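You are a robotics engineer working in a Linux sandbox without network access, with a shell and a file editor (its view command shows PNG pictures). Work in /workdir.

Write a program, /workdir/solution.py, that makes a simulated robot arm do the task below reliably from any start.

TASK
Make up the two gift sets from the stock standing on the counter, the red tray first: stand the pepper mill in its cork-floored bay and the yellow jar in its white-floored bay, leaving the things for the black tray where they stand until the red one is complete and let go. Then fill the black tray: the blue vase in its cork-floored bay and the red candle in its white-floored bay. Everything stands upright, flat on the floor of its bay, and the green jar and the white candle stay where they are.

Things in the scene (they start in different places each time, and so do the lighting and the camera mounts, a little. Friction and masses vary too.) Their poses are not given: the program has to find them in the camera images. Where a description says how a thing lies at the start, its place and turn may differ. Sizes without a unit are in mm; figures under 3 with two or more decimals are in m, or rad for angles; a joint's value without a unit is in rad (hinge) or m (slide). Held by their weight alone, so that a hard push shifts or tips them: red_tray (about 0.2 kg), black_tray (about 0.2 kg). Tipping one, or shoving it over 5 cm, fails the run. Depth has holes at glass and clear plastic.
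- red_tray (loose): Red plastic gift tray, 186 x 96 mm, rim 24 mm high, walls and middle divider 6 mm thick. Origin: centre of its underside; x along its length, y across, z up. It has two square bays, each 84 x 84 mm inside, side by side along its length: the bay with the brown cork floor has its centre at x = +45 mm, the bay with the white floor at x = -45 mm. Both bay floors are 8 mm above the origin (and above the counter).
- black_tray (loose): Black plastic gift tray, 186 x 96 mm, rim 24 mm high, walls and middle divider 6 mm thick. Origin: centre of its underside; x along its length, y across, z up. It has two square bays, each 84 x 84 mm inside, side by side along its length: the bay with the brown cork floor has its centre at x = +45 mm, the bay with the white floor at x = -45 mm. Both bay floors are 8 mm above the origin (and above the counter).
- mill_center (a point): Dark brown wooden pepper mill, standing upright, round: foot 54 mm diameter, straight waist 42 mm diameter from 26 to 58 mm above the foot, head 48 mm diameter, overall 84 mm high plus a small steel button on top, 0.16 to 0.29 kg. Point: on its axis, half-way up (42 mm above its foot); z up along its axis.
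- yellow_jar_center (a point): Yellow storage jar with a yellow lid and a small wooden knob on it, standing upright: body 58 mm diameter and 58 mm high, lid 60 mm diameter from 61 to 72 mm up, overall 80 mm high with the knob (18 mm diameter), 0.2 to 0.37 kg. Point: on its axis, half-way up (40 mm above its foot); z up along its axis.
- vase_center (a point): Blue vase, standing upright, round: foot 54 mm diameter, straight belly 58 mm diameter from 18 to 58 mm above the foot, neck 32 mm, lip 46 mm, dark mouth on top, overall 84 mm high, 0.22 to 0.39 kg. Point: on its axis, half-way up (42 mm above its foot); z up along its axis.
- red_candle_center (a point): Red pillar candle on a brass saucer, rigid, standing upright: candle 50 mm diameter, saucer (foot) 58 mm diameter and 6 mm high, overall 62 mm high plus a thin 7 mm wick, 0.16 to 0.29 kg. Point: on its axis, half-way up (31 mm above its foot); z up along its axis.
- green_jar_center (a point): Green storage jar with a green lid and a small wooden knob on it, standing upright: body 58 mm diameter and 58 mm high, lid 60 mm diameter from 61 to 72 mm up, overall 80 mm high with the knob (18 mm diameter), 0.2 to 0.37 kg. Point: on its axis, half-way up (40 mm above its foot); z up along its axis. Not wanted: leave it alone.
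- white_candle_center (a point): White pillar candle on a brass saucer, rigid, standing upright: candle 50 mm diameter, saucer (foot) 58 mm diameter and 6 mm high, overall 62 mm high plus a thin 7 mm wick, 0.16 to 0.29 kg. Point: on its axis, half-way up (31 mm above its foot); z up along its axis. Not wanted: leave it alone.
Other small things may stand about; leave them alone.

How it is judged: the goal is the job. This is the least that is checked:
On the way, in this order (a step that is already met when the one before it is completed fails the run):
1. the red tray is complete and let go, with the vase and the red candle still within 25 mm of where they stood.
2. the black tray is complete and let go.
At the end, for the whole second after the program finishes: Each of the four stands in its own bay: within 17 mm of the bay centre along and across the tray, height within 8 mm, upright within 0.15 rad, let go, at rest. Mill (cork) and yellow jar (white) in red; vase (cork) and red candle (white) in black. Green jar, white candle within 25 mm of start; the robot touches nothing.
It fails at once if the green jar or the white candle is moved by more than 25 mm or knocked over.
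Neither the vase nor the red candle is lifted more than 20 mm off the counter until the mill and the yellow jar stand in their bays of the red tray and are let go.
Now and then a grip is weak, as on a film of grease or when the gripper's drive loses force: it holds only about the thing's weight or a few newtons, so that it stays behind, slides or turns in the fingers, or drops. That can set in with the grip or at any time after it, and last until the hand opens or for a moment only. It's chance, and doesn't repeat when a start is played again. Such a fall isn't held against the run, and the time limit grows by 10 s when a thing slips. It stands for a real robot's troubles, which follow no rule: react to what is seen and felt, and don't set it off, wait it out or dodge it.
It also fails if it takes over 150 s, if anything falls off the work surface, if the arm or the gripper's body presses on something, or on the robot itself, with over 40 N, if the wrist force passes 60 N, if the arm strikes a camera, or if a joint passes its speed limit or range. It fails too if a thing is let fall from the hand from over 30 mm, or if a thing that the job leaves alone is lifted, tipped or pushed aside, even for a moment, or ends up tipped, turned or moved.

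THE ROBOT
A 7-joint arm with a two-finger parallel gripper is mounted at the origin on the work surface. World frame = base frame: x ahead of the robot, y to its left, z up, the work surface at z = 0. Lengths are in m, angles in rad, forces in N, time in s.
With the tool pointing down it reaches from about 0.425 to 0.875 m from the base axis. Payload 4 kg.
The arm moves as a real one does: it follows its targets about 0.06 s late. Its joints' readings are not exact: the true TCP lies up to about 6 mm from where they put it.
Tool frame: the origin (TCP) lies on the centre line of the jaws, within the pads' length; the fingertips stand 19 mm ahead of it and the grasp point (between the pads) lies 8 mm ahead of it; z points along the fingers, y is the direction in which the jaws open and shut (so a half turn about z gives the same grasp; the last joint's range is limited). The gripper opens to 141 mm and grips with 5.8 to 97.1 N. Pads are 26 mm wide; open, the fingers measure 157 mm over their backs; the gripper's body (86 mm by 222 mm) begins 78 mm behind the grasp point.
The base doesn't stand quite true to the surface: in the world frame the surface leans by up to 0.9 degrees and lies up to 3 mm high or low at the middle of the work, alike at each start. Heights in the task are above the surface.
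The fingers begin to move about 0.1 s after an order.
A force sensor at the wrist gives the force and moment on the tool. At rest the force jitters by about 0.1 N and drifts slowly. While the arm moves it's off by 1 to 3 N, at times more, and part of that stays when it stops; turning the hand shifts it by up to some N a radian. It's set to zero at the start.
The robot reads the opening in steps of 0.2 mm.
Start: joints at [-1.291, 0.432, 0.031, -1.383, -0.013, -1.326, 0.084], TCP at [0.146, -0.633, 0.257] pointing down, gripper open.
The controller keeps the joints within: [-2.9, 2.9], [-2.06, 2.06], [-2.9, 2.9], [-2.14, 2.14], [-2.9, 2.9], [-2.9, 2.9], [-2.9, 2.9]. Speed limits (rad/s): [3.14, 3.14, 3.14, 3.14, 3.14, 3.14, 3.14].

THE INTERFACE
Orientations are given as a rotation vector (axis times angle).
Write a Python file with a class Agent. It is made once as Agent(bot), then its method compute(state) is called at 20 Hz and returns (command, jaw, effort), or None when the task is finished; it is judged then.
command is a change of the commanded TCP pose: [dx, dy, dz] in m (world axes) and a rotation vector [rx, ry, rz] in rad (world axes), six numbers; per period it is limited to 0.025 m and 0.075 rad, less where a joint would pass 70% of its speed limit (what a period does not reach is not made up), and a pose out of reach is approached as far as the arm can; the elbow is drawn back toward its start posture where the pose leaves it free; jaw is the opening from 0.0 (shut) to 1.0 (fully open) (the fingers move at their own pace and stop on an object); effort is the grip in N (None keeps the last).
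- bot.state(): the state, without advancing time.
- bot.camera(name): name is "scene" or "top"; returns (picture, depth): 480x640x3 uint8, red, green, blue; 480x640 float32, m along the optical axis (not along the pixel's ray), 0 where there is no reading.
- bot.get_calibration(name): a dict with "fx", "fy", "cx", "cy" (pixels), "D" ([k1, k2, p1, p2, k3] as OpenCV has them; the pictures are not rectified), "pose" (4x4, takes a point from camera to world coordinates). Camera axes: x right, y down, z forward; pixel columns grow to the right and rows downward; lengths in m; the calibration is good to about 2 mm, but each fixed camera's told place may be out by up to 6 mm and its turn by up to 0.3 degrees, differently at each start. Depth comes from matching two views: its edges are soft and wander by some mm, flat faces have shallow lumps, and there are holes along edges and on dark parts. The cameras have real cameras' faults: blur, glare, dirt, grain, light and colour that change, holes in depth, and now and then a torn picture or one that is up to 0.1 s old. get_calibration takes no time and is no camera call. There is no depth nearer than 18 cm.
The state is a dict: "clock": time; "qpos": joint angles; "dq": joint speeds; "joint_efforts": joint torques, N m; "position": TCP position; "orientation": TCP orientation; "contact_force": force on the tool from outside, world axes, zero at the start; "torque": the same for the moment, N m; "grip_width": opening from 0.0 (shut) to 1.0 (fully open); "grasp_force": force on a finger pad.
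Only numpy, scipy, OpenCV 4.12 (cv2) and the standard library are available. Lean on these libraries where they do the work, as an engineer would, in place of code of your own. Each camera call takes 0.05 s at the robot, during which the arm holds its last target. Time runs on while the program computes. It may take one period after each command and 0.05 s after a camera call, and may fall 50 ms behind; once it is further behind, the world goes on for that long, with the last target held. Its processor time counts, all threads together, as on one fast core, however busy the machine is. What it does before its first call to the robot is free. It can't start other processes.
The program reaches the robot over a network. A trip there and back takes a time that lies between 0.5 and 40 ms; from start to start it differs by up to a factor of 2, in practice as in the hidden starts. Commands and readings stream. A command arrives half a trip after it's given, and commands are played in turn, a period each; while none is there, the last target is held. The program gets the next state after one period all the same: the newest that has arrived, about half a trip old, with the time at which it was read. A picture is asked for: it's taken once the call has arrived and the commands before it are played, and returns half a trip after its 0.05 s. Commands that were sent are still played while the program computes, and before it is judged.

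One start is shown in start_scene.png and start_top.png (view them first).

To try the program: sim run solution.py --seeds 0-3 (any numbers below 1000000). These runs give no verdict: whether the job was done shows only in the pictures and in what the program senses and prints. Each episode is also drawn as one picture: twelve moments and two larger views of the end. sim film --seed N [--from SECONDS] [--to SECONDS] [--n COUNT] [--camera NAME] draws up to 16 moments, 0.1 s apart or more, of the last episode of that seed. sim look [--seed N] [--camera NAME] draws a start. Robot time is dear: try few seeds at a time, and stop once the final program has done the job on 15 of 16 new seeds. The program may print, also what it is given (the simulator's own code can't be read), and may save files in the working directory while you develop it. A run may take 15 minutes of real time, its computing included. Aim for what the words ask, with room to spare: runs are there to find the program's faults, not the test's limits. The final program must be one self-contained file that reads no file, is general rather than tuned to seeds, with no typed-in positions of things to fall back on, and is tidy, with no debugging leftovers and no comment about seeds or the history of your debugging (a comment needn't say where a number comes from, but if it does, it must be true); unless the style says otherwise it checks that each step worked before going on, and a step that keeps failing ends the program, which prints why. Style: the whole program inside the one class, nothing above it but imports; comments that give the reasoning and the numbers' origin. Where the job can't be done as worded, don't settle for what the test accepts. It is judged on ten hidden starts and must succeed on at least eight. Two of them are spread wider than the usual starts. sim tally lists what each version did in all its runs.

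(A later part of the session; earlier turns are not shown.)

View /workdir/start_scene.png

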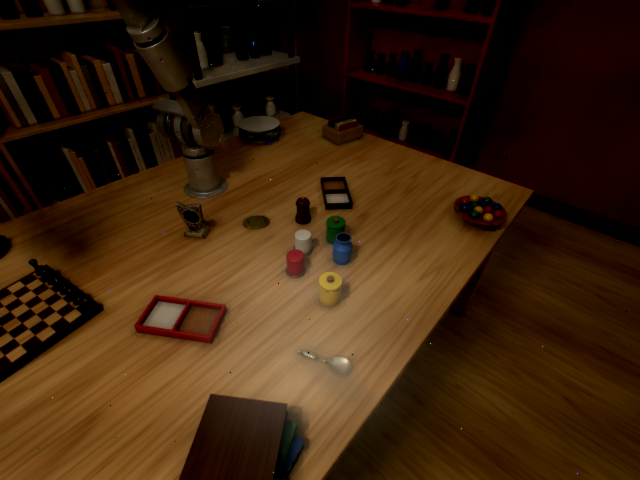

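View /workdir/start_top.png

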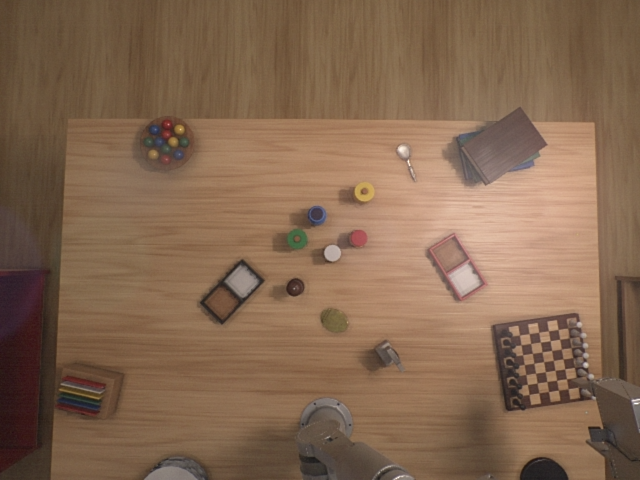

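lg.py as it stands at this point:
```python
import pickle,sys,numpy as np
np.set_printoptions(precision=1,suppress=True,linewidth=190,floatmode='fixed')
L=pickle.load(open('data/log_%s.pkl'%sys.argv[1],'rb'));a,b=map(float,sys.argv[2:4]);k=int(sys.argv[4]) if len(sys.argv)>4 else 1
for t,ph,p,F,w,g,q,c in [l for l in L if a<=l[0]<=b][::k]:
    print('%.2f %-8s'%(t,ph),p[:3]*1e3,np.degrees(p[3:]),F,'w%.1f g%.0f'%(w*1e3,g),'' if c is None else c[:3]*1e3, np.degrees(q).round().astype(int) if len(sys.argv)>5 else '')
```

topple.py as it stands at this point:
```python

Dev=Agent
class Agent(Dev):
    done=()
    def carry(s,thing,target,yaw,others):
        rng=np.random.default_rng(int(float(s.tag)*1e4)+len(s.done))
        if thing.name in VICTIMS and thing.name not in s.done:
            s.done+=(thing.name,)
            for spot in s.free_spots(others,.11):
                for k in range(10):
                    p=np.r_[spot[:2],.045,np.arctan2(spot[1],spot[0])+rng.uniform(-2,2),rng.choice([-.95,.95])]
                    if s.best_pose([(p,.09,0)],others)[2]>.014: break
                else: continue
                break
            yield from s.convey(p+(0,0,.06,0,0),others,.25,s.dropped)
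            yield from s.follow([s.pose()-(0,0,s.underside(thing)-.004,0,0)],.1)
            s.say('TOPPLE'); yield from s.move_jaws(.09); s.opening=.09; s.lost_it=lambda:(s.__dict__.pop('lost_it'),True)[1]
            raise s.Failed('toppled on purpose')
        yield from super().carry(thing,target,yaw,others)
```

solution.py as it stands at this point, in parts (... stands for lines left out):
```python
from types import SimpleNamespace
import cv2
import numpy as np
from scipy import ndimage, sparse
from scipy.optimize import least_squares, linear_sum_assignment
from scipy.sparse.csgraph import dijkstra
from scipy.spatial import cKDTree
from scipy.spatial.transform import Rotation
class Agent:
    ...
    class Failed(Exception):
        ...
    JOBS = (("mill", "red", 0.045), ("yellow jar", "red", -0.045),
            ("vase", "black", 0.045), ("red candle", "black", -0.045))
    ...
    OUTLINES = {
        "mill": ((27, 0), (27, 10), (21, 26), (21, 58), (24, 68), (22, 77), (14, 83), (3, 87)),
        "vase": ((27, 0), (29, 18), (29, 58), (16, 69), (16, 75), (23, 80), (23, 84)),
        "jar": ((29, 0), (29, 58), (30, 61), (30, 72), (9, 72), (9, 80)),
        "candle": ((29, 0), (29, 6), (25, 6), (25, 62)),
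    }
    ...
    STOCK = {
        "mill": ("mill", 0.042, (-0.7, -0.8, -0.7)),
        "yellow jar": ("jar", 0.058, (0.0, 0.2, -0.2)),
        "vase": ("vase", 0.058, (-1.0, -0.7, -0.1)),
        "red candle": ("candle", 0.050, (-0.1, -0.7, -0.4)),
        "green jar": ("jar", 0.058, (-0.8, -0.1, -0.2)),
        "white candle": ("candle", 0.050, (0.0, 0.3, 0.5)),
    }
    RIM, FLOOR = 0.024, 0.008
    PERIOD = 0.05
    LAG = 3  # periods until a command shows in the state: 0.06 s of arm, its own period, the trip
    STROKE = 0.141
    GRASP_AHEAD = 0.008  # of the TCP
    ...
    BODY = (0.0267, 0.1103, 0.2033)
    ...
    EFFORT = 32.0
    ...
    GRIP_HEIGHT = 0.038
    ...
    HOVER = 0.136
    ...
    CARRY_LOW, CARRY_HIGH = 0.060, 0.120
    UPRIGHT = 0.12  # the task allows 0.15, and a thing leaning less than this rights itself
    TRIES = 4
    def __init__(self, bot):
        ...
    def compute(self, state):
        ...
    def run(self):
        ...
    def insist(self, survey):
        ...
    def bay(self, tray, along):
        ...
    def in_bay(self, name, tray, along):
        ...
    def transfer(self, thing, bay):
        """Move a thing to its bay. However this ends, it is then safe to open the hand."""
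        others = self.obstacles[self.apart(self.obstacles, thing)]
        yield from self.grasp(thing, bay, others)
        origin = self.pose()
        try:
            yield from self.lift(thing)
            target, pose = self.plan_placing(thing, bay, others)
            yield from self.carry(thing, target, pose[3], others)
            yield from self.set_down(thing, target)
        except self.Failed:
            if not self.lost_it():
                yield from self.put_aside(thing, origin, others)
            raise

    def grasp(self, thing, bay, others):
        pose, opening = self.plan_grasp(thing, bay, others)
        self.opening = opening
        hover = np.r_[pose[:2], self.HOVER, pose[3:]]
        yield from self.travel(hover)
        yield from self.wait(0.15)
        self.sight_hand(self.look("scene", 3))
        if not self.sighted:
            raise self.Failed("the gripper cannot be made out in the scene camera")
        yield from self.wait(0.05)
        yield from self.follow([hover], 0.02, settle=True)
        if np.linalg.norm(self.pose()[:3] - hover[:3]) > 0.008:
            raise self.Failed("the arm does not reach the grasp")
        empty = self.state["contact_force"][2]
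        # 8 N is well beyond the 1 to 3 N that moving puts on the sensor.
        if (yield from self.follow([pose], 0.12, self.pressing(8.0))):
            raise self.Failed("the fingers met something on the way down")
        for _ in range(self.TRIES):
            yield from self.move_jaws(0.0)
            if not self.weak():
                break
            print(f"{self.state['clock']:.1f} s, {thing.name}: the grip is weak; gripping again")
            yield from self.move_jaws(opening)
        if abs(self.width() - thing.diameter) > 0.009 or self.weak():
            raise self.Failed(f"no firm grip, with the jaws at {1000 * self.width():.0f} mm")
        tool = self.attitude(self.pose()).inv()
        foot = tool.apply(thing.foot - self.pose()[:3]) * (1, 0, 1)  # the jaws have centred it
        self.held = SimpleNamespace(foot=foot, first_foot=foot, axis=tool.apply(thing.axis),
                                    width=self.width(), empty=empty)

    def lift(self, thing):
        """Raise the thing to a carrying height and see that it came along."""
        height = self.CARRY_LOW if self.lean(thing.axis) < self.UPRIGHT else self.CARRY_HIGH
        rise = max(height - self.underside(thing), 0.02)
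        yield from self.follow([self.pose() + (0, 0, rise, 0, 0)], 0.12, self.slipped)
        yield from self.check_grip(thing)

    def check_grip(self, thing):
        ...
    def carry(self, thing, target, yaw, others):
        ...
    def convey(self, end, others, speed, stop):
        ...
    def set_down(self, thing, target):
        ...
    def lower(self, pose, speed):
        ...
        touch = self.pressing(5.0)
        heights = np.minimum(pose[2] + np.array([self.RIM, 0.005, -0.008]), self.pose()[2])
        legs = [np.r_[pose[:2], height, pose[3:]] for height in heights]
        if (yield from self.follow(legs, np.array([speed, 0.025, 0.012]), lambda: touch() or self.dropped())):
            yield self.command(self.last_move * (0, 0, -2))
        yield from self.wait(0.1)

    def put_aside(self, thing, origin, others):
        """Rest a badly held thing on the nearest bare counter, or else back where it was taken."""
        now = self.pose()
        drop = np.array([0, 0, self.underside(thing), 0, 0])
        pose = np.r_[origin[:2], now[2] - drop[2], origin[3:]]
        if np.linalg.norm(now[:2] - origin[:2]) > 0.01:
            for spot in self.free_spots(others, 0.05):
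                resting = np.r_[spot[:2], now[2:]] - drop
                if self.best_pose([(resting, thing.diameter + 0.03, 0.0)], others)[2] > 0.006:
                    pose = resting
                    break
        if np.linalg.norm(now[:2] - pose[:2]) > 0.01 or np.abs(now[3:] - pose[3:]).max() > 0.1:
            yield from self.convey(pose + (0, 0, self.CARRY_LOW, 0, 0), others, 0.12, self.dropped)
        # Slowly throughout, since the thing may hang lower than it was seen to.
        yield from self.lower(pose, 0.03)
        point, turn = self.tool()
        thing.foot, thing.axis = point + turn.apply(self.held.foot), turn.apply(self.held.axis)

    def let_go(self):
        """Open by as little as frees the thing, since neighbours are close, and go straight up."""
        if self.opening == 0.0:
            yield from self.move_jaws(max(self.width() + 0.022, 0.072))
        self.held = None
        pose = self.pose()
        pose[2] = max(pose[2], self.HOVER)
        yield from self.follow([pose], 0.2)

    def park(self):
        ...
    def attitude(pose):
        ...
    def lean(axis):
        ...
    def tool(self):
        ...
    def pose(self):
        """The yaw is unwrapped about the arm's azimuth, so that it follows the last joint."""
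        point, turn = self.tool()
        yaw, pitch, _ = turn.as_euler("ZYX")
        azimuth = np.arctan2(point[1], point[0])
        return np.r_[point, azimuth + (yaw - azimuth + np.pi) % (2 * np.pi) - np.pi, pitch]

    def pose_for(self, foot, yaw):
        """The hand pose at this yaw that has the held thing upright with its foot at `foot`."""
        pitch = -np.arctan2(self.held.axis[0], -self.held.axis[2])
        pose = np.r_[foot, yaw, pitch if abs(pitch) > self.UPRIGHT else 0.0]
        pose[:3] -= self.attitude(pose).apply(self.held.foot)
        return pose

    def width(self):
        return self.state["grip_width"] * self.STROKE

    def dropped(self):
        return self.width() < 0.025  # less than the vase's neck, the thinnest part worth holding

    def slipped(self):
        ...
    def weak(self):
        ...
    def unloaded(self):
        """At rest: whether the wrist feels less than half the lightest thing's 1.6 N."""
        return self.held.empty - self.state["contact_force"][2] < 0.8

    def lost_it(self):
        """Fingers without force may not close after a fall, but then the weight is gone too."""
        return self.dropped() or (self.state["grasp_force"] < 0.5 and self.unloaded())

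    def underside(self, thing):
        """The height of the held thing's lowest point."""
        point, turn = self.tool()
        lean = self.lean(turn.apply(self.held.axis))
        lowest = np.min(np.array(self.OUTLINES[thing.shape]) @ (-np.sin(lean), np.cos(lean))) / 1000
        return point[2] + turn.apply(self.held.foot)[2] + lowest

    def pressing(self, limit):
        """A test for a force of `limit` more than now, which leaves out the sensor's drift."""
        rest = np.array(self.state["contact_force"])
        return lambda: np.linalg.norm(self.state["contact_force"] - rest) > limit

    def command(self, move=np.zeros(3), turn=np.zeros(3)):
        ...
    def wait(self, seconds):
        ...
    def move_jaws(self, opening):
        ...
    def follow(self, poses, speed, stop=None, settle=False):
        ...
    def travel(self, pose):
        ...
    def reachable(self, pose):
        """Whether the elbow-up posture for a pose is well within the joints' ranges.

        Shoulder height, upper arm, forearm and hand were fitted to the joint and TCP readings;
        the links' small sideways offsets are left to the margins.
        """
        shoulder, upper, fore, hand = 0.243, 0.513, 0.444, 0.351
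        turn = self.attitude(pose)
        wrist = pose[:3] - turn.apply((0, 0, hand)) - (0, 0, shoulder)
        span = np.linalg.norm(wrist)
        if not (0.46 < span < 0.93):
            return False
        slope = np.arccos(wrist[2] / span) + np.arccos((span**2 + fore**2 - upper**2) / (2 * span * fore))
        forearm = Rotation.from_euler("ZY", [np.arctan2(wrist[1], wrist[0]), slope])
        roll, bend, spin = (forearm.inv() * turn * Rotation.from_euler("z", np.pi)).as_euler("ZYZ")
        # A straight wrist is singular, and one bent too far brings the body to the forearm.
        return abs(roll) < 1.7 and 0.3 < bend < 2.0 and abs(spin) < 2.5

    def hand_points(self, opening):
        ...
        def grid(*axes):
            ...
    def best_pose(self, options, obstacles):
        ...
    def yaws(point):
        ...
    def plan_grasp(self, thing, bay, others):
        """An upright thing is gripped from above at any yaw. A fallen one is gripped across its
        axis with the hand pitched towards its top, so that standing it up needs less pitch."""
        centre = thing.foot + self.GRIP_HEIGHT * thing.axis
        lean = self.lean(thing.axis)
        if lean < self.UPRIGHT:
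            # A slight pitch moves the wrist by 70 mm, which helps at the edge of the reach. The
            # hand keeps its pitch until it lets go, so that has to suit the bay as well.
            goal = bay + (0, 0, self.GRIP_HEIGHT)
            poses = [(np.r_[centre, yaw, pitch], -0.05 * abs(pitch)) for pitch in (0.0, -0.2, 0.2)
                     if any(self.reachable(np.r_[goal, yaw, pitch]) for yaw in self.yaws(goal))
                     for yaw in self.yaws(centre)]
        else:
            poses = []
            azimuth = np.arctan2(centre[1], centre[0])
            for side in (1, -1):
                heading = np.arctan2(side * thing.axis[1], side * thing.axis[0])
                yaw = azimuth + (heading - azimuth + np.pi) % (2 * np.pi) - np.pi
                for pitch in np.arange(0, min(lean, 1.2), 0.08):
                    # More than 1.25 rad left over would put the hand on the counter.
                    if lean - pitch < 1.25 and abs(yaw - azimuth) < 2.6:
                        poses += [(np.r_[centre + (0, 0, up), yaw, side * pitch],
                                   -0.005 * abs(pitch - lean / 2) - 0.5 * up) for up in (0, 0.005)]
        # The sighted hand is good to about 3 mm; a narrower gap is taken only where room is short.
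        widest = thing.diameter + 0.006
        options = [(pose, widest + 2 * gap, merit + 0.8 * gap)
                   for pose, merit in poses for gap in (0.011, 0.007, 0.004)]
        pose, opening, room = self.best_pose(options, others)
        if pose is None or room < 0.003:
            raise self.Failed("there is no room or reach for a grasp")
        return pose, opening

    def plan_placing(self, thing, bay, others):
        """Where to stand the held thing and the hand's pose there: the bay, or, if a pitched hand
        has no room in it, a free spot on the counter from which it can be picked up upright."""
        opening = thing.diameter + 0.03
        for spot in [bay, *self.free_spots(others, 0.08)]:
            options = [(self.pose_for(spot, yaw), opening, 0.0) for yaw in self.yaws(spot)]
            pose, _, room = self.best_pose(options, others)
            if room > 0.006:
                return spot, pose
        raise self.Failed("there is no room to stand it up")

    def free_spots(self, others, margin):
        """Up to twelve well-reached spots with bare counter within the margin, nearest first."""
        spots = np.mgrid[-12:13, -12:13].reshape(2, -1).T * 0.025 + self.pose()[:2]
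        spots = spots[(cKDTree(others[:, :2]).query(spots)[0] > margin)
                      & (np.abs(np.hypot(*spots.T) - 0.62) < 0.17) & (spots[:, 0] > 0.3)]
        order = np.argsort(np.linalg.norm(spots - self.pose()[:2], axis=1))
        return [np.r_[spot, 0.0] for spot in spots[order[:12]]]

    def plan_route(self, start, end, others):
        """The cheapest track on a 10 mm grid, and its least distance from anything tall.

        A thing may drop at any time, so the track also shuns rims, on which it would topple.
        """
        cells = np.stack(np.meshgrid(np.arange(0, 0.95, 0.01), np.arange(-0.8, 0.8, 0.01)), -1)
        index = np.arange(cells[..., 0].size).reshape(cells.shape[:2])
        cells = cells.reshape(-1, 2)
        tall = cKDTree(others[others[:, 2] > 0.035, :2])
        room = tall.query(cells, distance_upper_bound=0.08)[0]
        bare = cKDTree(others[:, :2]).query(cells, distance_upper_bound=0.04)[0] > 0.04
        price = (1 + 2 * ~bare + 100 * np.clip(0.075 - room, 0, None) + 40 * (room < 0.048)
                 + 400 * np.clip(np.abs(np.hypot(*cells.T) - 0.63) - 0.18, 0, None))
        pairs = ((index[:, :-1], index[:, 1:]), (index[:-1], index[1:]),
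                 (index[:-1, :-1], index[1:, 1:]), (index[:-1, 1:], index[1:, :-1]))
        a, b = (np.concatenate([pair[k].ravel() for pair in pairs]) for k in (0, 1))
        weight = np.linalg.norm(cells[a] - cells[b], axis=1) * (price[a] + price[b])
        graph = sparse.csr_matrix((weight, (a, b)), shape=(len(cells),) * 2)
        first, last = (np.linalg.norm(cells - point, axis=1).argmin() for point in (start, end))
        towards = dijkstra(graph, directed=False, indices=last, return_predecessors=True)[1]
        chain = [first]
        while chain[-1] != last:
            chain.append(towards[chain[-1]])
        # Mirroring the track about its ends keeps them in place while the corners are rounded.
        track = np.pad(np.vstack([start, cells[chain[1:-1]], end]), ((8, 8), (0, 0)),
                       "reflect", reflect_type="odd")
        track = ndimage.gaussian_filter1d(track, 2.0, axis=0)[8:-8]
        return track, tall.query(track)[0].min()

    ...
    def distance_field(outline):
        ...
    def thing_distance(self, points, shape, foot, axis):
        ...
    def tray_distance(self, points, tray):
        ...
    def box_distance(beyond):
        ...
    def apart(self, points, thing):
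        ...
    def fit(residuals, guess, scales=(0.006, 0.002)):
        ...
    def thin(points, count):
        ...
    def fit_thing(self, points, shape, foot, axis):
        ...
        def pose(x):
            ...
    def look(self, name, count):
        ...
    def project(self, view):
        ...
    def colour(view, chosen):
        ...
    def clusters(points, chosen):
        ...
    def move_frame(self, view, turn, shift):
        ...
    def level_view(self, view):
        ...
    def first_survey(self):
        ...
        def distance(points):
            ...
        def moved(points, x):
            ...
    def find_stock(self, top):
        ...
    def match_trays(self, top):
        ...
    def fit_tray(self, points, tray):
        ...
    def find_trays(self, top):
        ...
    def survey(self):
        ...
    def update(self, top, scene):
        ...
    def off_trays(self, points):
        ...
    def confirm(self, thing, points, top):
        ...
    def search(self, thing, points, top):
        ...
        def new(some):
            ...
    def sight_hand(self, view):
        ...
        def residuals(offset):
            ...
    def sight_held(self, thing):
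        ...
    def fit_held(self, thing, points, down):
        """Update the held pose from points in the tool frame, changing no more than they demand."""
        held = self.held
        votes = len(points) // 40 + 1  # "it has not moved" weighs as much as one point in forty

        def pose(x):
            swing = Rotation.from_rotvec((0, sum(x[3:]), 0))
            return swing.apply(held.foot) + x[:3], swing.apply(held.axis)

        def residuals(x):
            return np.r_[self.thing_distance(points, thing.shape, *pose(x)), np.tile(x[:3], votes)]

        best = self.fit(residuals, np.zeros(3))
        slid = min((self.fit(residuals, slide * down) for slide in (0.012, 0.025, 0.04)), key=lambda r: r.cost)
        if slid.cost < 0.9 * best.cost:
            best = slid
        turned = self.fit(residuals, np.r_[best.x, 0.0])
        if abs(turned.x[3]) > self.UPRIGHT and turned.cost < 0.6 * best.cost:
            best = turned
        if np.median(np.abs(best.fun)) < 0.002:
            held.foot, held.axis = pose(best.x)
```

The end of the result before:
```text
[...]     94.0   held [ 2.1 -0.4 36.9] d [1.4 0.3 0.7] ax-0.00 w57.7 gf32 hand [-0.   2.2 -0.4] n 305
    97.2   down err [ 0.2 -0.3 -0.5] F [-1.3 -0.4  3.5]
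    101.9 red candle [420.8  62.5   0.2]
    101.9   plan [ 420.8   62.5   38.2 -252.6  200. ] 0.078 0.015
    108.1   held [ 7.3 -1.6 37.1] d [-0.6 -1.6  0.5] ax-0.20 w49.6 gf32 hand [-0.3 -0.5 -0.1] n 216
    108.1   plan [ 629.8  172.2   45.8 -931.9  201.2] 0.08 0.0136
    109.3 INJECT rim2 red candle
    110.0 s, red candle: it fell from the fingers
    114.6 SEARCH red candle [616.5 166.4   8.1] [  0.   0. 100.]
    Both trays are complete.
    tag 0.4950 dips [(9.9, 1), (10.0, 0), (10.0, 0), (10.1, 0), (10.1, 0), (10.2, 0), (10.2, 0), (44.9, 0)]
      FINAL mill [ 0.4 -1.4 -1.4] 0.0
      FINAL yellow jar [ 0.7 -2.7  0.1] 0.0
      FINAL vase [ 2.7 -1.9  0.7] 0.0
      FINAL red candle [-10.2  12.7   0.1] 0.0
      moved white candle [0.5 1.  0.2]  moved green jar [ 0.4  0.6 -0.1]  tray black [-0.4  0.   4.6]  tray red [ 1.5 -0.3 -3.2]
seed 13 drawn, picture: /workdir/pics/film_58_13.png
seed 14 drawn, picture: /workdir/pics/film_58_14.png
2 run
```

```bash
cd /workdir; sim film --seed 13 --from 11 --to 24 --n 12; python3 lg.py 0.4988 11 20 4
```

View /workdir/pics/film_58_13.png

```text
picture: /workdir/pics/part_0_13.png
11.00 carry    [ 437.7 -123.0   99.8] [-41.1  -0.1] [-0.1  0.1 -2.9] w45.1 g32 [ -2.4 -12.2  -0.0] 
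11.20 carry    [ 429.8 -171.6   99.6] [-45.2   0.0] [ 0.7  0.3 -2.8] w45.1 g32 [ -0.0 -12.0  -0.0] 
11.40 carry    [ 429.8 -220.0   99.8] [-49.2  -0.2] [-0.8 -3.3 -1.2] w47.7 g1 [ 0.1 -4.1 -0.0] 
11.60 carry    [ 430.2 -233.7   99.8] [-49.9  -0.1] [-0.7 -1.7  0.7] w39.8 g27 [0.0 0.0 0.0] 
11.96 carry    [ 427.5 -232.3   99.8] [-49.3  -0.1] [-0.9 -2.2  4.1] w39.2 g27 [ 0.1 -0.2  0.0] 
12.16 carry    [ 427.9 -232.8   99.6] [-49.7   0.1] [-0.8 -1.2  5.8] w39.2 g27 [ 0.5 -1.8  0.0] 
12.36 carry    [ 431.5 -238.2   99.2] [-50.8   0.0] [0.4 0.7 3.4] w39.2 g27 [ 0.3 -1.4  0.0] 
12.56 carry    [ 433.4 -240.9   99.0] [-52.0   0.1] [1.9 1.5 2.3] w39.2 g27 [-0.2 -0.1  0.0] 
12.76 set_down [ 432.3 -243.5   98.8] [-52.4   0.1] [1.3 1.6 2.7] w39.2 g27 [0.0 0.0 0.0] 
13.12 set_down [ 431.9 -245.6   98.5] [-52.6   0.1] [1.6 1.3 1.9] w39.0 g27 [0.0 0.0 0.0] 
13.32 set_down [ 430.2 -245.7   98.7] [-52.7   0.1] [0.7 0.9 1.3] w39.0 g27 [ 0.0 -0.0 -0.0] 
13.52 set_down [ 431.6 -247.5   97.8] [-52.7  -0.3] [-0.3 -0.7 10.2] w39.0 g29 [-0.0  0.0  5.0] 
13.72 set_down [ 430.7 -247.4   98.0] [-53.0  -0.2] [ 0.7 -0.4  5.4] w39.0 g28 [-0.0  0.0  2.0] 
13.92 set_down [ 426.9 -244.0  102.3] [-52.8   0.4] [-0.2  0.3 -2.9] w39.0 g25 [ 0.1 -0.1  1.0] 
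14.12 set_down [ 430.5 -246.0  107.0] [-52.8  -0.0] [ 0.3 -0.1 -2.5] w39.0 g25 [0.0 0.0 0.0] 
14.47 set_down [ 430.3 -246.7  107.6] [-52.7  -0.1] [ 0.5  0.1 -2.7] w39.0 g25 [0.0 0.0 0.0] 
14.68 set_down [ 431.1 -246.6  107.9] [-52.7  -0.1] [ 0.4  0.3 -2.8] w39.0 g25 [-0.0  0.0 -0.0] 
14.88 set_down [ 432.6 -246.8  107.8] [-52.7  -0.2] [-0.9  0.4 -2.9] w39.0 g25 [-0.0  0.0 -2.5] 
15.07 set_down [ 434.6 -248.3   99.5] [-52.7  -0.5] [-0.4  0.9  6.2] w39.0 g28 [-0.0  0.0  4.9] 
15.28 set_down [ 433.9 -247.5   99.2] [-52.5  -0.3] [1.4 0.4 6.0] w39.0 g27 [-0.0  0.0  2.0] 
15.47 set_down [ 428.3 -245.0  103.6] [-52.6   0.4] [-0.8  0.7 -2.7] w38.7 g25 [ 0.1 -0.1  1.0] 
15.68 set_down [ 431.3 -246.5  108.3] [-52.7  -0.0] [ 0.3  0.0 -2.5] w38.7 g24 [0.0 0.0 0.0] 
16.03 set_down [ 432.1 -246.4  109.0] [-52.7  -0.0] [ 0.4  0.2 -2.6] w38.7 g25 [0.0 0.0 0.0] 
16.23 set_down [ 432.5 -246.7  109.8] [-52.7  -0.1] [-0.2  0.1 -2.3] w38.7 g25 [ 0.0  0.0 -0.0] 
16.43 set_down [ 434.4 -247.6  108.6] [-52.7  -0.4] [ 0.4 -0.1 -1.3] w38.7 g25 [-0.1  0.0 -2.5] 
16.63 set_down [ 433.4 -247.9   99.1] [-52.6  -0.4] [-0.7  0.6 16.7] w38.9 g30 [-0.0  0.0  4.9] 
16.83 set_down [ 434.2 -249.4   99.1] [-52.7  -0.6] [ 0.3  0.2 11.5] w38.9 g29 [-0.0 -0.0  2.0] 
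17.03 set_down [ 429.6 -244.9  102.2] [-52.6   0.2] [ 0.8  0.9 -3.4] w38.7 g24 [ 0.1 -0.1  1.0] 
17.23 set_down [ 430.6 -246.3  106.9] [-52.7   0.0] [ 0.3  0.1 -2.4] w38.7 g24 [0.0 0.0 0.0] 
17.60 set_down [ 431.0 -246.6  107.8] [-52.7  -0.1] [ 0.2  0.1 -2.5] w38.7 g25 [0.0 0.0 0.0] 
17.80 set_down [ 431.8 -246.5  108.0] [-52.7  -0.1] [ 0.5 -0.3 -2.5] w38.7 g25 [-0.0  0.0 -0.0] 
18.00 set_down [ 434.1 -247.6  107.5] [-52.7  -0.4] [ 0.2 -0.1 -1.0] w38.7 g25 [-0.1  0.0 -2.5] 
18.20 set_down [ 434.5 -248.1   98.8] [-52.6  -0.4] [-0.8  1.9 21.0] w38.9 g31 [-0.0  0.0  4.9] 
18.40 set_down [ 435.0 -248.4   98.7] [-52.6  -0.5] [-0.3  1.3 14.5] w38.9 g29 [-0.0 -0.0  2.0] 
18.60 set_down [ 430.1 -245.7  101.3] [-52.7   0.2] [ 0.3 -0.3 -3.6] w38.3 g24 [ 0.1 -0.1  1.0] 
18.80 put_aside [ 429.8 -246.1  105.5] [-52.7   0.2] [ 0.3 -0.2 -2.5] w38.3 g24 [ 0.0 -0.3  0.0] 
19.00 put_aside [ 432.0 -250.7  107.6] [-52.6  -0.1] [ 0.0  1.4 -2.5] w38.3 g24 [-0.0 -5.6 -0.0] 
19.20 put_aside [ 432.5 -274.3  108.5] [-52.7  -0.3] [0.0 0.4 0.2] w33.0 g0 [-0.1 -5.9 -0.1] 
19.40 put_aside [ 430.3 -297.4  107.3] [-53.3  -0.4] [-1.0 -2.5  0.1] w0.9 g0 [-0.0  0.0  0.0] 
19.60 let_go   [ 432.8 -290.2  106.3] [-52.5   0.1] [ 0.9  1.5 -0.3] w0.4 g0 [0.0 0.0 0.0] 
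19.80 let_go   [ 432.9 -291.5  106.2] [-52.6   0.0] [ 0.1 -0.3  0.1] w15.8 g0 [0.0 0.0 0.0] 
20.00 let_go   [ 432.6 -292.4  105.9] [-52.7   0.0] [ 0.5 -0.2  0.2] w44.1 g0 [0.0 0.0 0.0]
```

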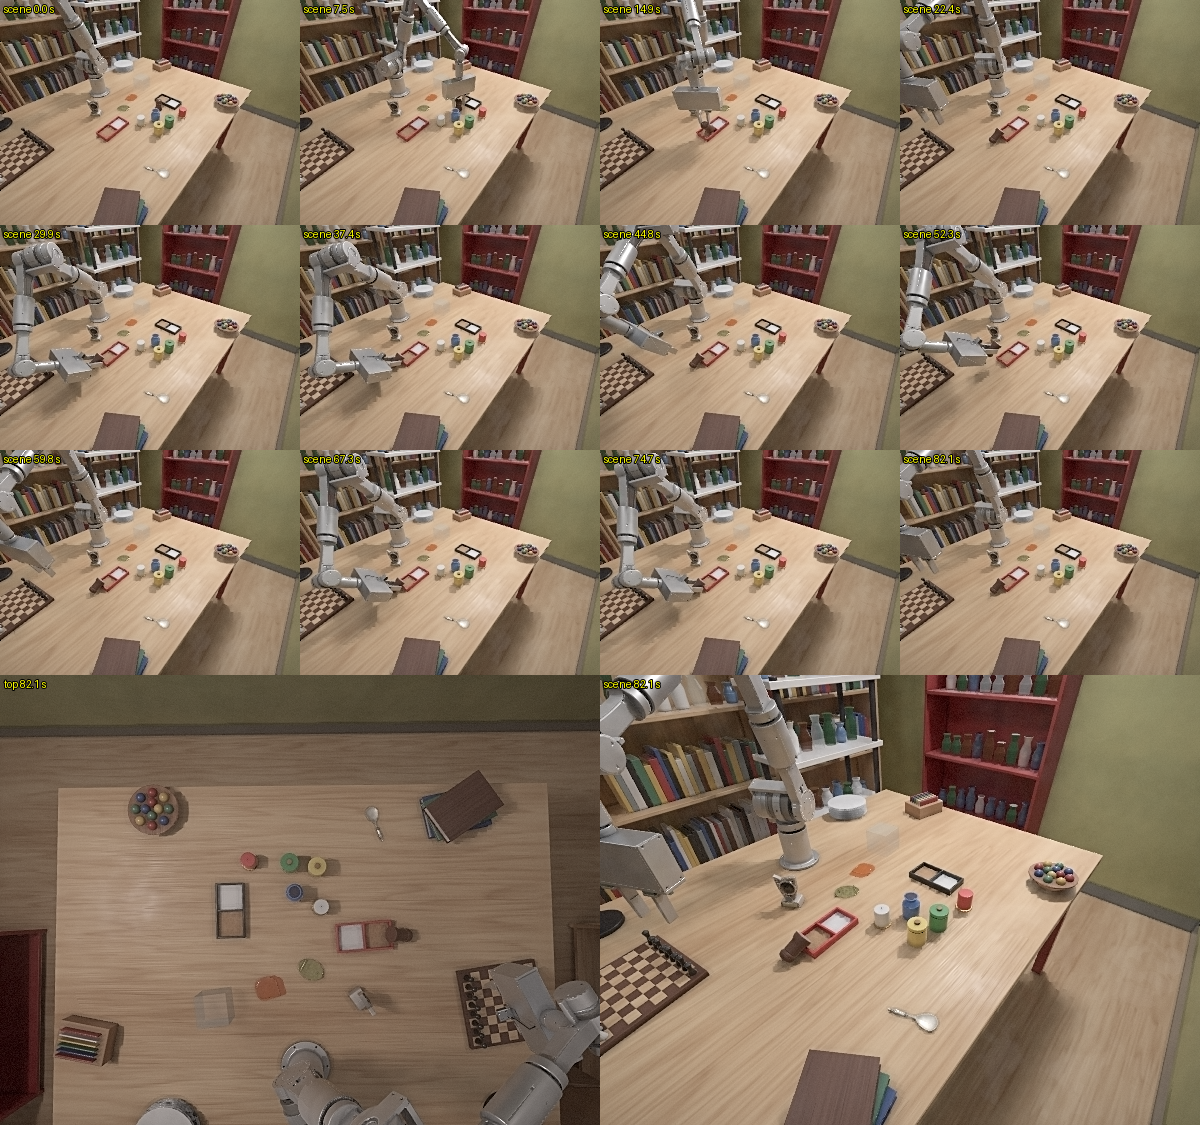

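```bash
cd /workdir; cat > hf2.py <<'E'
import pickle,numpy as np,cv2
from types import SimpleNamespace as N
from solution import Agent
np.set_printoptions(precision=3,suppress=True)
a=Agent.__new__(Agent);a.fields={s:a.distance_field(l) for s,l in a.OUTLINES.items()}
V=pickle.load(open('data/held_0.4988.pkl','rb'))
for shape,p,d,foot,axis,t in V[:6]:
    out=[]
    for sl in(0,.025,.04,.055):
        c,f,ax=a.fit_thing(p,shape,foot+sl*d,axis);out.append((round(c*1e6,2),f,ax[:2]))
    print(t,min(out,key=lambda o:o[0]),[o[0] for o in out])
for pitch in(.8,1.,1.1,1.25):
    print(pitch,[(r,sum(a.reachable(np.r_[r,0,.04,y,-pitch]) for y in a.yaws((r,0)))) for r in(.45,.5,.55,.6,.65,.7,.75,.8)])
E
python3 hf2.py | sed 's/np.int64//g;s/np.float64//g'
```

```text
9.45 ((0.81), array([ 0.002, -0.002,  0.037]), array([-0.042,  0.027])) [(0.81), (0.81), (0.81), (0.82)]
11.8583 ((0.65), array([-0.012, -0.016,  0.082]), array([0.383, 0.258])) [(0.65), (0.65), (0.65), (0.65)]
13.1167 ((0.66), array([-0.023, -0.016,  0.077]), array([0.546, 0.233])) [(3.67), (0.66), (0.66), (0.66)]
14.475 ((0.69), array([-0.013, -0.018,  0.081]), array([0.405, 0.272])) [(0.7), (0.7), (0.69), (0.69)]
16.0333 ((0.61), array([-0.008, -0.016,  0.084]), array([0.349, 0.255])) [(3.67), (0.61), (0.61), (3.7)]
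17.6 ((0.6), array([-0.008, -0.017,  0.084]), array([0.332, 0.257])) [(0.6), (0.6), (0.6), (0.6)]
0.8 [(0.45, (0)), (0.5, (0)), (0.55, (10)), (0.6, (22)), (0.65, (28)), (0.7, (34)), (0.75, (34)), (0.8, (30))]
1.0 [(0.45, (0)), (0.5, (0)), (0.55, (0)), (0.6, (0)), (0.65, (16)), (0.7, (24)), (0.75, (26)), (0.8, (24))]
1.1 [(0.45, (0)), (0.5, (0)), (0.55, (0)), (0.6, (0)), (0.65, (10)), (0.7, (18)), (0.75, (20)), (0.8, (20))]
1.25 [(0.45, (0)), (0.5, (0)), (0.55, (0)), (0.6, (0)), (0.65, (4)), (0.7, (10)), (0.75, (14)), (0.8, (14))]
```

```bash
cd /workdir; python3 - <<'E'
s=open('solution.py').read()
def rep(a,b):
    global s
    assert s.count(a)>=1,a
    s=s.replace(a,b)
def between(a,b,new):
    global s
    i=s.index(a);j=s.index(b,i);s=s[:i]+new+s[j:]
rep("abs(roll) < 1.7","abs(roll) < 2.1")
between("        origin = self.pose()\n","    def grasp(",'''        origin, havens = self.pose(), [bay]
        try:
            yield from self.lift(thing)
            target, yaw = self.plan_placing(thing, bay, others)
            yield from self.carry(thing, target, yaw, others)
            havens = []  # if setting it down fails, the bay is no place to rest it either
            yield from self.set_down(thing, target)
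        except self.Failed:
            if not self.lost_it():
                yield from self.put_aside(thing, havens, origin, others)
            raise

''')
between("    def put_aside(","    def let_go(",'''    def put_aside(self, thing, havens, origin, others):
        """Rest a badly held thing on the nearest of the havens and the bare counter.

        One that is far from upright is laid flat, its top away from the base, which is the way
        of lying that the arm can best pick up again. The last resort is where it was taken.
        """
        now = self.pose()
        pitch = self.upright_pitch()
        spots = self.free_spots(others, 0.05, 0.025)
        if abs(pitch - now[4]) < 0.6:
            attitudes = [(spot, now[3], pitch) for spot in havens + spots]
        else:
            side = np.sign(now[4] - pitch)
            attitudes = [(spot, yaw, pitch + side * np.pi / 2) for spot in spots for yaw in self.yaws(spot)[::4]
                         if side * np.cos(yaw - np.arctan2(spot[1], spot[0])) > 0]
        options = [(self.resting(thing, *attitude), thing.diameter + 0.03,
                    -0.1 * np.linalg.norm(attitude[0][:2] - now[:2])) for attitude in attitudes]
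        pose, _, room = self.best_pose(options, others)
        if room < 0.004:
            pose = origin - (0, 0, min(self.underside(thing, origin), 0), 0, 0)
        if np.linalg.norm(now[:2] - pose[:2]) > 0.01 or np.abs(now[3:] - pose[3:]).max() > 0.1:
            above = pose + (0, 0, self.CARRY_LOW - self.FLOOR, 0, 0)
            yield from self.convey(above, others, 0.12, self.dropped)
        # Slowly throughout, since the thing may hang lower than it was seen to.
        yield from self.lower(pose, 0.03)
        point, turn = self.tool()
        thing.foot, thing.axis = point + turn.apply(self.held.foot), turn.apply(self.held.axis)

''')
rep("height - self.underside(thing), 0.02","height - self.underside(thing, self.pose()), 0.02")
between("    def underside(","    def pressing(",'''    def underside(self, thing, pose):
        """The height of the held thing's lowest point with the hand at a pose."""
        turn = self.attitude(pose)
        lean = self.lean(turn.apply(self.held.axis))
        lowest = np.min(np.array(self.OUTLINES[thing.shape]) @ (-np.sin(lean), np.cos(lean))) / 1000
        return pose[2] + turn.apply(self.held.foot)[2] + lowest

    def resting(self, thing, spot, yaw, pitch):
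        """The hand pose at which the held thing, however it is turned, rests on a spot."""
        pose = np.r_[spot, yaw, pitch]
        pose[:2] -= self.attitude(pose).apply(self.held.foot + 0.02 * self.held.axis)[:2]
        pose[2] += spot[2] - self.underside(thing, pose)
        return pose

''')
between("    def pose_for(","    def width(",'''    def upright_pitch(self):
        """The pitch that has the held thing upright; a slight lean is left to right itself."""
        pitch = -np.arctan2(self.held.axis[0], -self.held.axis[2])
        return pitch if abs(pitch) > self.UPRIGHT else 0.0

    def pose_for(self, foot, yaw):
        """The hand pose at this yaw that has the held thing upright with its foot at `foot`."""
        pose = np.r_[foot, yaw, self.upright_pitch()]
        pose[:3] -= self.attitude(pose).apply(self.held.foot)
        return pose

''')
rep('''                    # More than 1.25 rad left over would put the hand on the counter.
                    if lean - pitch < 1.25 and abs(yaw - azimuth) < 2.6:
                        poses += [(np.r_[centre + (0, 0, up), yaw, side * pitch],
                                   -0.005 * abs(pitch - lean / 2) - 0.5 * up) for up in (0, 0.005)]
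''','''                    # With over 1.2 rad left to turn the hand would meet the counter, so the thing
                    # would have to be laid down and gripped once more.
                    merit = -0.005 * abs(pitch - lean / 2) - 0.008 * (lean - pitch > 1.2)
                    poses += [(np.r_[centre + (0, 0, up), yaw, side * pitch], merit - 0.5 * up)
                              for up in (0, 0.005) if abs(yaw - azimuth) < 2.6]
''')
between("    def plan_placing(","    def plan_route(",'''    def plan_placing(self, thing, bay, others):
        """Where to stand the held thing, and at what yaw: in its bay, or, if a pitched hand has no
        room or reach there, on a free spot from which it can be picked up upright."""
        for spots in ([bay], self.free_spots(others, 0.07, 0.06)):
            options = [(self.pose_for(spot, yaw), thing.diameter + 0.03, -0.01 * np.linalg.norm(spot - bay))
                       for spot in spots for yaw in self.yaws(spot)[::1 if spot is bay else 3]]
            pose, _, room = self.best_pose(options, others)
            if room > 0.005:
                return pose[:3] + self.attitude(pose).apply(self.held.foot), pose[3]
        raise self.Failed("there is no room or reach to stand it up")

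    def free_spots(self, others, margin, spacing):
        """The forty nearest well-reached spots that have bare counter within the margin."""
        spots = np.mgrid[-12:13, -12:13].reshape(2, -1).T * spacing + self.pose()[:2]
        spots = spots[(cKDTree(others[:, :2]).query(spots)[0] > margin)
                      & (np.abs(np.hypot(*spots.T) - 0.61) < 0.16) & (spots[:, 0] > 0.35)]
        order = np.argsort(np.linalg.norm(spots - self.pose()[:2], axis=1))
        return [np.r_[spot, 0.0] for spot in spots[order[:40]]]

''')
rep('''            held.foot, held.axis = pose(best.x)
''','''            held.foot, held.axis = pose(best.x)
            return
        # Caught by its rounded top, a thing can hang at any angle.
        _, foot, axis = min((self.fit_thing(points, thing.shape, held.foot + slide * down, held.axis)
                             for slide in (0.0, 0.025, 0.05)), key=lambda fit: fit[0])
        if np.median(np.abs(self.thing_distance(points, thing.shape, foot, axis))) < 0.0015:
            held.foot, held.axis = foot, axis
''')
open('solution.py','w').write(s)
s=open('topple.py').read().replace("free_spots(others,.11)","free_spots(others,.1,.03)").replace("s.underside(thing)","s.underside(thing,s.pose())")
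open('topple.py','w').write(s)
E
cat solution.py devtail.py > dev.py
(cat dev.py fault.py; echo "PLAN={'mill':'rim','yellow jar':'rim','vase':'weakrim','red candle':'rim'}") > t2.py
(sim run t2.py --seeds 13; sim run t2.py --seeds 15-16) > r2.txt;  grep -v -e ' hand \[.*\]$' -e printed r2.txt
```

```text
seed 13: ran (90.77 s, 2.67 s of it while the program computed)
  peaks (forces smoothed over 0.04 s; joint_speed as a share of its limit): {'wrist_N': 7.28, 'joint_speed': 0.44}
    1.8 mill [517.6 139.5  -0.8]
    9.6   held [-0.1  0.  37.5] d [-1.2  0.  -0. ] ax-0.00 w45.1 gf32 hand [ 0.  -1.4  0.5] n 227
    11.3 INJECT rim mill
    12.0   held [ -9.1 -17.6  81.8] d [ -9.  -17.6  44.3] ax0.39 w38.5 gf28 hand [-4.2 -0.2  0. ] n 376
    12.0   plan [ 527.1 -219.    85.7 -953.8 -412.5] 0.07200000000000001 0.015
    17.9 s, mill: it has slid in the fingers
    22.1 mill [ 551.  -223.    -1.8]
    28.6   held [ 0.4  0.8 37.3] d [-0.5  0.8 -0.4] ax-0.00 w45.1 gf32 hand [ 0.2 -0.1  0.1] n 450
    30.3   held [ 1.3 -0.5 36.7] d [ 0.9 -1.2 -0.6] ax-0.00 w45.1 gf32 hand [-0.7  0.7 -0.5] n 385
    32.8   down err [ 0.1 -0.  -0.9] F [-1.4  1.   6.7]
    37.0 yellow jar [661.3 -43.1  -0.1]
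    43.6   held [-0.6  2.  38.2] d [-1.4  2.   0.3] ax-0.00 w58.3 gf32 hand [ 2.8  2.5 -0.3] n 487
    44.8 INJECT rim yellow jar
    45.5   held [ 0.7 -5.8 76.5] d [ 1.3 -7.8 38.3] ax-0.00 w58.7 gf32 hand [-3.  -1.8 -0.7] n 426
    49.0 s, yellow jar: it has slid in the fingers
    53.0 vase [577.   32.    0.5]
    59.2   held [ 0.9 -0.2 38.6] d [-0.5 -0.2  0.6] ax-0.00 w57.7 gf32 hand [-0.2 -1.   0.1] n 379
    60.4 INJECT weakrim vase
    61.0   held [ 0.7 -5.8 39.5] d [-0.1 -5.6  0.9] ax-0.00 w57.7 gf3 hand [-5.   1.4  0.3] n 285
    64.0 s, vase: the grip has gone weak
    69.0 red candle [685.4 181.4  -0.5]
    75.5   held [-0.8  0.5 36.1] d [-0.9  0.5  0. ] ax-0.00 w49.6 gf32 hand [0.3 0.2 0.5] n 258
    76.1 INJECT rim red candle
    76.8 s, red candle: it fell from the fingers
    81.1 SEARCH red candle [575.8 273.7  37.4] [-47.5 -87.8  -5.8]
    83.1 red candle [576.2 274.   37.4]
    83.1   plan [ 557.5  241.    35.3 1054.2 -480. ] 0.078 0.0017
    83.1 s, red candle: there is no room or reach for a grasp
    85.3 red candle [575.7 273.9  36.8]
    85.3   plan [ 557.1  240.8   35.3 1058.1 -560. ] 0.078 0.0014
    85.3 s, red candle: there is no room or reach for a grasp
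    87.4 red candle [576.6 273.7  37.4]
    87.4   plan [ 557.4  241.    35.1 1042.2 -560. ] 0.078 0.0015
    87.4 s, red candle: there is no room or reach for a grasp
    Stopped: the red candle is not in its bay after 4 tries
    tag 0.4988 dips [(11.4, 0), (11.5, 1), (11.5, 1), (11.6, 0), (11.6, 0), (11.7, 23), (11.7, 26), (45.0, 0)]
      FINAL mill [-1.2  0.4 -1.3] 0.0
      FINAL yellow jar [-2.5  4.6 -0.1] 0.0
      FINAL vase [-3.1  0.1  0.4] 0.0
      FINAL red candle [-11.3 -23.3  29.2] 1.62
      moved white candle [ 0.4  1.1 -0.3]  moved green jar [ 0.9  0.4 -0.1]  tray black [-0.3 -0.1  8.6]  tray red [-0.  -0.  -1.3]
seed 13 drawn, picture: /workdir/pics/film_59_13.png
1 run
seed 15: ran (85.76 s, 1.77 s of it while the program computed)
  peaks (forces smoothed over 0.04 s; joint_speed as a share of its limit): {'wrist_N': 12.02, 'joint_speed': 0.29}
    1.3 mill [586.2 125.8  -0.6]
    9.0   held [ 2.2 -0.7 37.5] d [ 1.1 -0.7  0. ] ax-0.00 w45.1 gf32 hand [-0.2  0.3 -0.2] n 277
    9.7 INJECT rim mill
    10.4   held [ 8.1 10.  79.2] d [ 5.9 10.7 41.7] ax-0.19 w44.7 gf32 hand [0.4 2.2 0.8] n 227
    10.4   plan [ 485.7  241.2   91.9 -307.8  194.6] 0.07200000000000001 0.015
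    14.3 s, mill: it has slid in the fingers
    19.0 yellow jar [591.9 -82.    0.2]
    25.7   held [-0.  -1.3 36.2] d [-1.2 -1.3 -0.7] ax-0.00 w58.3 gf32 hand [ 0.4  0.7 -0.5] n 450
    27.2 INJECT rim yellow jar
    27.9   held [13.   1.1 77.1] d [13.   2.4 40.9] ax-0.30 w58.5 gf32 hand [2.6 4.3 0.7] n 279
    27.9   plan [ 573.6  257.7   85.4 -276.6  307.9] 0.088 0.015
    33.2 s, yellow jar: it has slid in the fingers
    38.0 vase [527.2  45.    0.3]
    44.2   held [ 0.4 -0.9 36.7] d [-0.5 -0.9 -1. ] ax-0.00 w57.7 gf32 hand [-0.1 -0.2 -0.7] n 354
    45.7 INJECT weakrim vase
    46.3   held [ 0.3  1.6 37.7] d [-0.1  2.5  1. ] ax-0.00 w57.7 gf3 hand [-1.2 -2.  -0.4] n 309
    49.2 s, vase: the grip has gone weak
    53.5 red candle [713.7  27.8  -0.9]
    60.0   held [-0.  -0.4 36. ] d [-1.1 -0.4 -1.5] ax-0.00 w49.6 gf32 hand [ 0.9 -0.3 -0.2] n 336
    61.3 INJECT rim red candle
    62.0 s, red candle: it fell from the fingers
    65.7 SEARCH red candle [ 501.2 -160.9   16.1] [-25.3 -18.5  94.9]
    67.7 red candle [ 501.3 -161.    16.1]
    67.7   plan [ 491.4 -167.7   52.2  599.9 -160. ] 0.078 0.015
    74.3   held [ 6.5  0.2 36.9] d [-0.9  0.2 -0.4] ax-0.16 w49.6 gf32 hand [-0.6  0.   0.4] n 233
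    74.3   plan [ 486.8 -174.5   45.5 -444.7  161.6] 0.08 0.0149
    77.8   held [ 6.7  1.1 36.9] d [0.2 0.9 0. ] ax-0.16 w49.6 gf32 hand [ 0.9  1.2 -0.6] n 384
    80.2   down err [-0.  -0.  -0.6] F [-1.2  0.6  6.5]
    Both trays are complete.
    tag 0.4712 dips [(9.8, 0), (9.9, 0), (9.9, 0), (10.0, 0), (10.0, 25), (27.3, 0), (27.4, 0), (27.4, 0)]
      FINAL mill [ 0.2  2.5 -1.6] 0.0
      FINAL yellow jar [-0.4 -2.4 -0.7] 0.0
      FINAL vase [-1.   1.7 -0. ] 0.0
      FINAL red candle [-0.4  1.8 -0.8] 0.0
      moved white candle [ 0.4 -0.2  0.2]  moved green jar [-0.1  0.1  0. ]  tray black [ 0.4  0.5 -2.3]  tray red [  1.3  -6.6 -27.7]
seed 16: ran (104.21 s, 2.54 s of it while the program computed)
  peaks (forces smoothed over 0.04 s; joint_speed as a share of its limit): {'wrist_N': 11.17, 'joint_speed': 0.47}
    1.7 mill [542.4 -26.7  -1.2]
    8.9   held [ 2.2 -0.5 37. ] d [ 0.1 -0.5 -0.4] ax-0.00 w45.1 gf32 hand [-0.4  1.  -0.6] n 303
    10.8 INJECT rim mill
    11.4 s, mill: it fell from the fingers
    15.3 SEARCH mill [ 491.2 -406.7   33.8] [-78.9 -58.3  19.3]
    17.4 mill [ 491.7 -406.7   33.6]
    17.4   plan [ 461.5 -428.6   46.1  625.3 -960. ] 0.07 0.0082
    25.4   held [-1.1 -0.2 39. ] d [-12.4  -0.2   1.5] ax-0.22 w43.8 gf32 hand [-0.1 -0.   0.2] n 297
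    25.4   plan [  488.6  -429.2    45.8 -1312.3   217.2] 0.07200000000000001 0.0134
    31.1   held [10.  -0.1 38.6] d [11.   0.2 -0.3] ax-0.39 w43.8 gf32 hand [ 2.  -0.5  4.3] n 243
    34.2   down err [ 0.3 -0.3  2.8] F [-0.4  0.1  5.5]
    38.4 yellow jar [ 586.  -143.6   -0.2]
    45.2   held [ 2.8 -0.8 35.4] d [ 0.6 -0.8 -0.5] ax-0.00 w58.3 gf32 hand [-0.3  0.8 -0.5] n 252
    46.3 INJECT rim yellow jar
    47.0   held [  6.6 -14.3  78.4] d [  3.8 -13.5  42.9] ax-0.10 w40.4 gf32 hand [-0.7  0.8 -0.1] n 345
    51.1 s, yellow jar: it has slid in the fingers
    54.8 vase [426.1 -32.1   0.3]
    54.8   plan [ 426.1  -32.1   38.3 -175.1  200. ] 0.086 0.015
    61.2   held [ 8.5 -0.7 36.6] d [-0.  -0.7  0. ] ax-0.20 w57.7 gf32 hand [-0.4  0.3  0.1] n 308
    61.2   plan [ 537.1  331.2   45.6 -848.9  200.9] 0.088 0.0137
    63.0 INJECT weakrim vase
    63.6   held [10.4  0.6 36.6] d [1.8 1.3 0. ] ax-0.20 w57.7 gf3 hand [1.  5.3 1.7] n 284
    63.6   plan [ 536.8  333.4   46.  -791.6  200.9] 0.088 0.0139
    66.5 s, vase: the grip has gone weak
    71.8 red candle [419.4 206.5  -0.7]
    77.9   held [ 0.1 -1.1 37.3] d [-0.1 -1.1 -0. ] ax-0.00 w49.6 gf32 hand [0.8 1.5 0. ] n 185
    78.8 INJECT rim red candle
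    79.4 s, red candle: it fell from the fingers
    83.8 SEARCH red candle [571.6 246.4  17.7] [28.5 20.3 93.7]
    85.8 red candle [571.9 246.4  17.5]
    85.8   plan [582.7 254.3  53.1 631.2 160. ] 0.064 0.0138
    91.6   held [-10.   -0.6  37. ] d [-2.7 -0.6 -0. ] ax0.20 w49.6 gf32 hand [ 0.3 -0.1 -0.2] n 125
    91.6   plan [ 592.4  260.8   46.2 1611.4 -197.4] 0.08 0.014
    95.2   held [-10.3   0.9  36.9] d [-0.3  1.4 -0.1] ax0.20 w49.6 gf32 hand [-2.2  3.3 -0.3] n 226
    97.5   down err [-0.  -0.   0.8] F [-0.5  0.4  3.5]
    Both trays are complete.
    tag 0.4733 dips [(10.9, 0), (11.0, 0), (11.0, 0), (11.1, 0), (11.1, 0), (11.2, 0), (11.2, 0), (46.4, 0)]
      FINAL mill [ 2.  -0.7 -0.9] 0.0
      FINAL yellow jar [  1.1 -11.8  -0.3] 0.0
      FINAL vase [-2.2 -3.   0.4] 0.0
      FINAL red candle [-4.2  0.3  0.4] 0.0
      moved green jar [0.3 0.2 0.1]  moved white candle [ 0.5 -0.3  0.1]  tray black [ 0.3  0.3 -1.6]  tray red [   0.3    0.7 -127.2]
seed 15 drawn, picture: /workdir/pics/film_61_15.png
seed 16 drawn, picture: /workdir/pics/film_61_16.png
2 run
```

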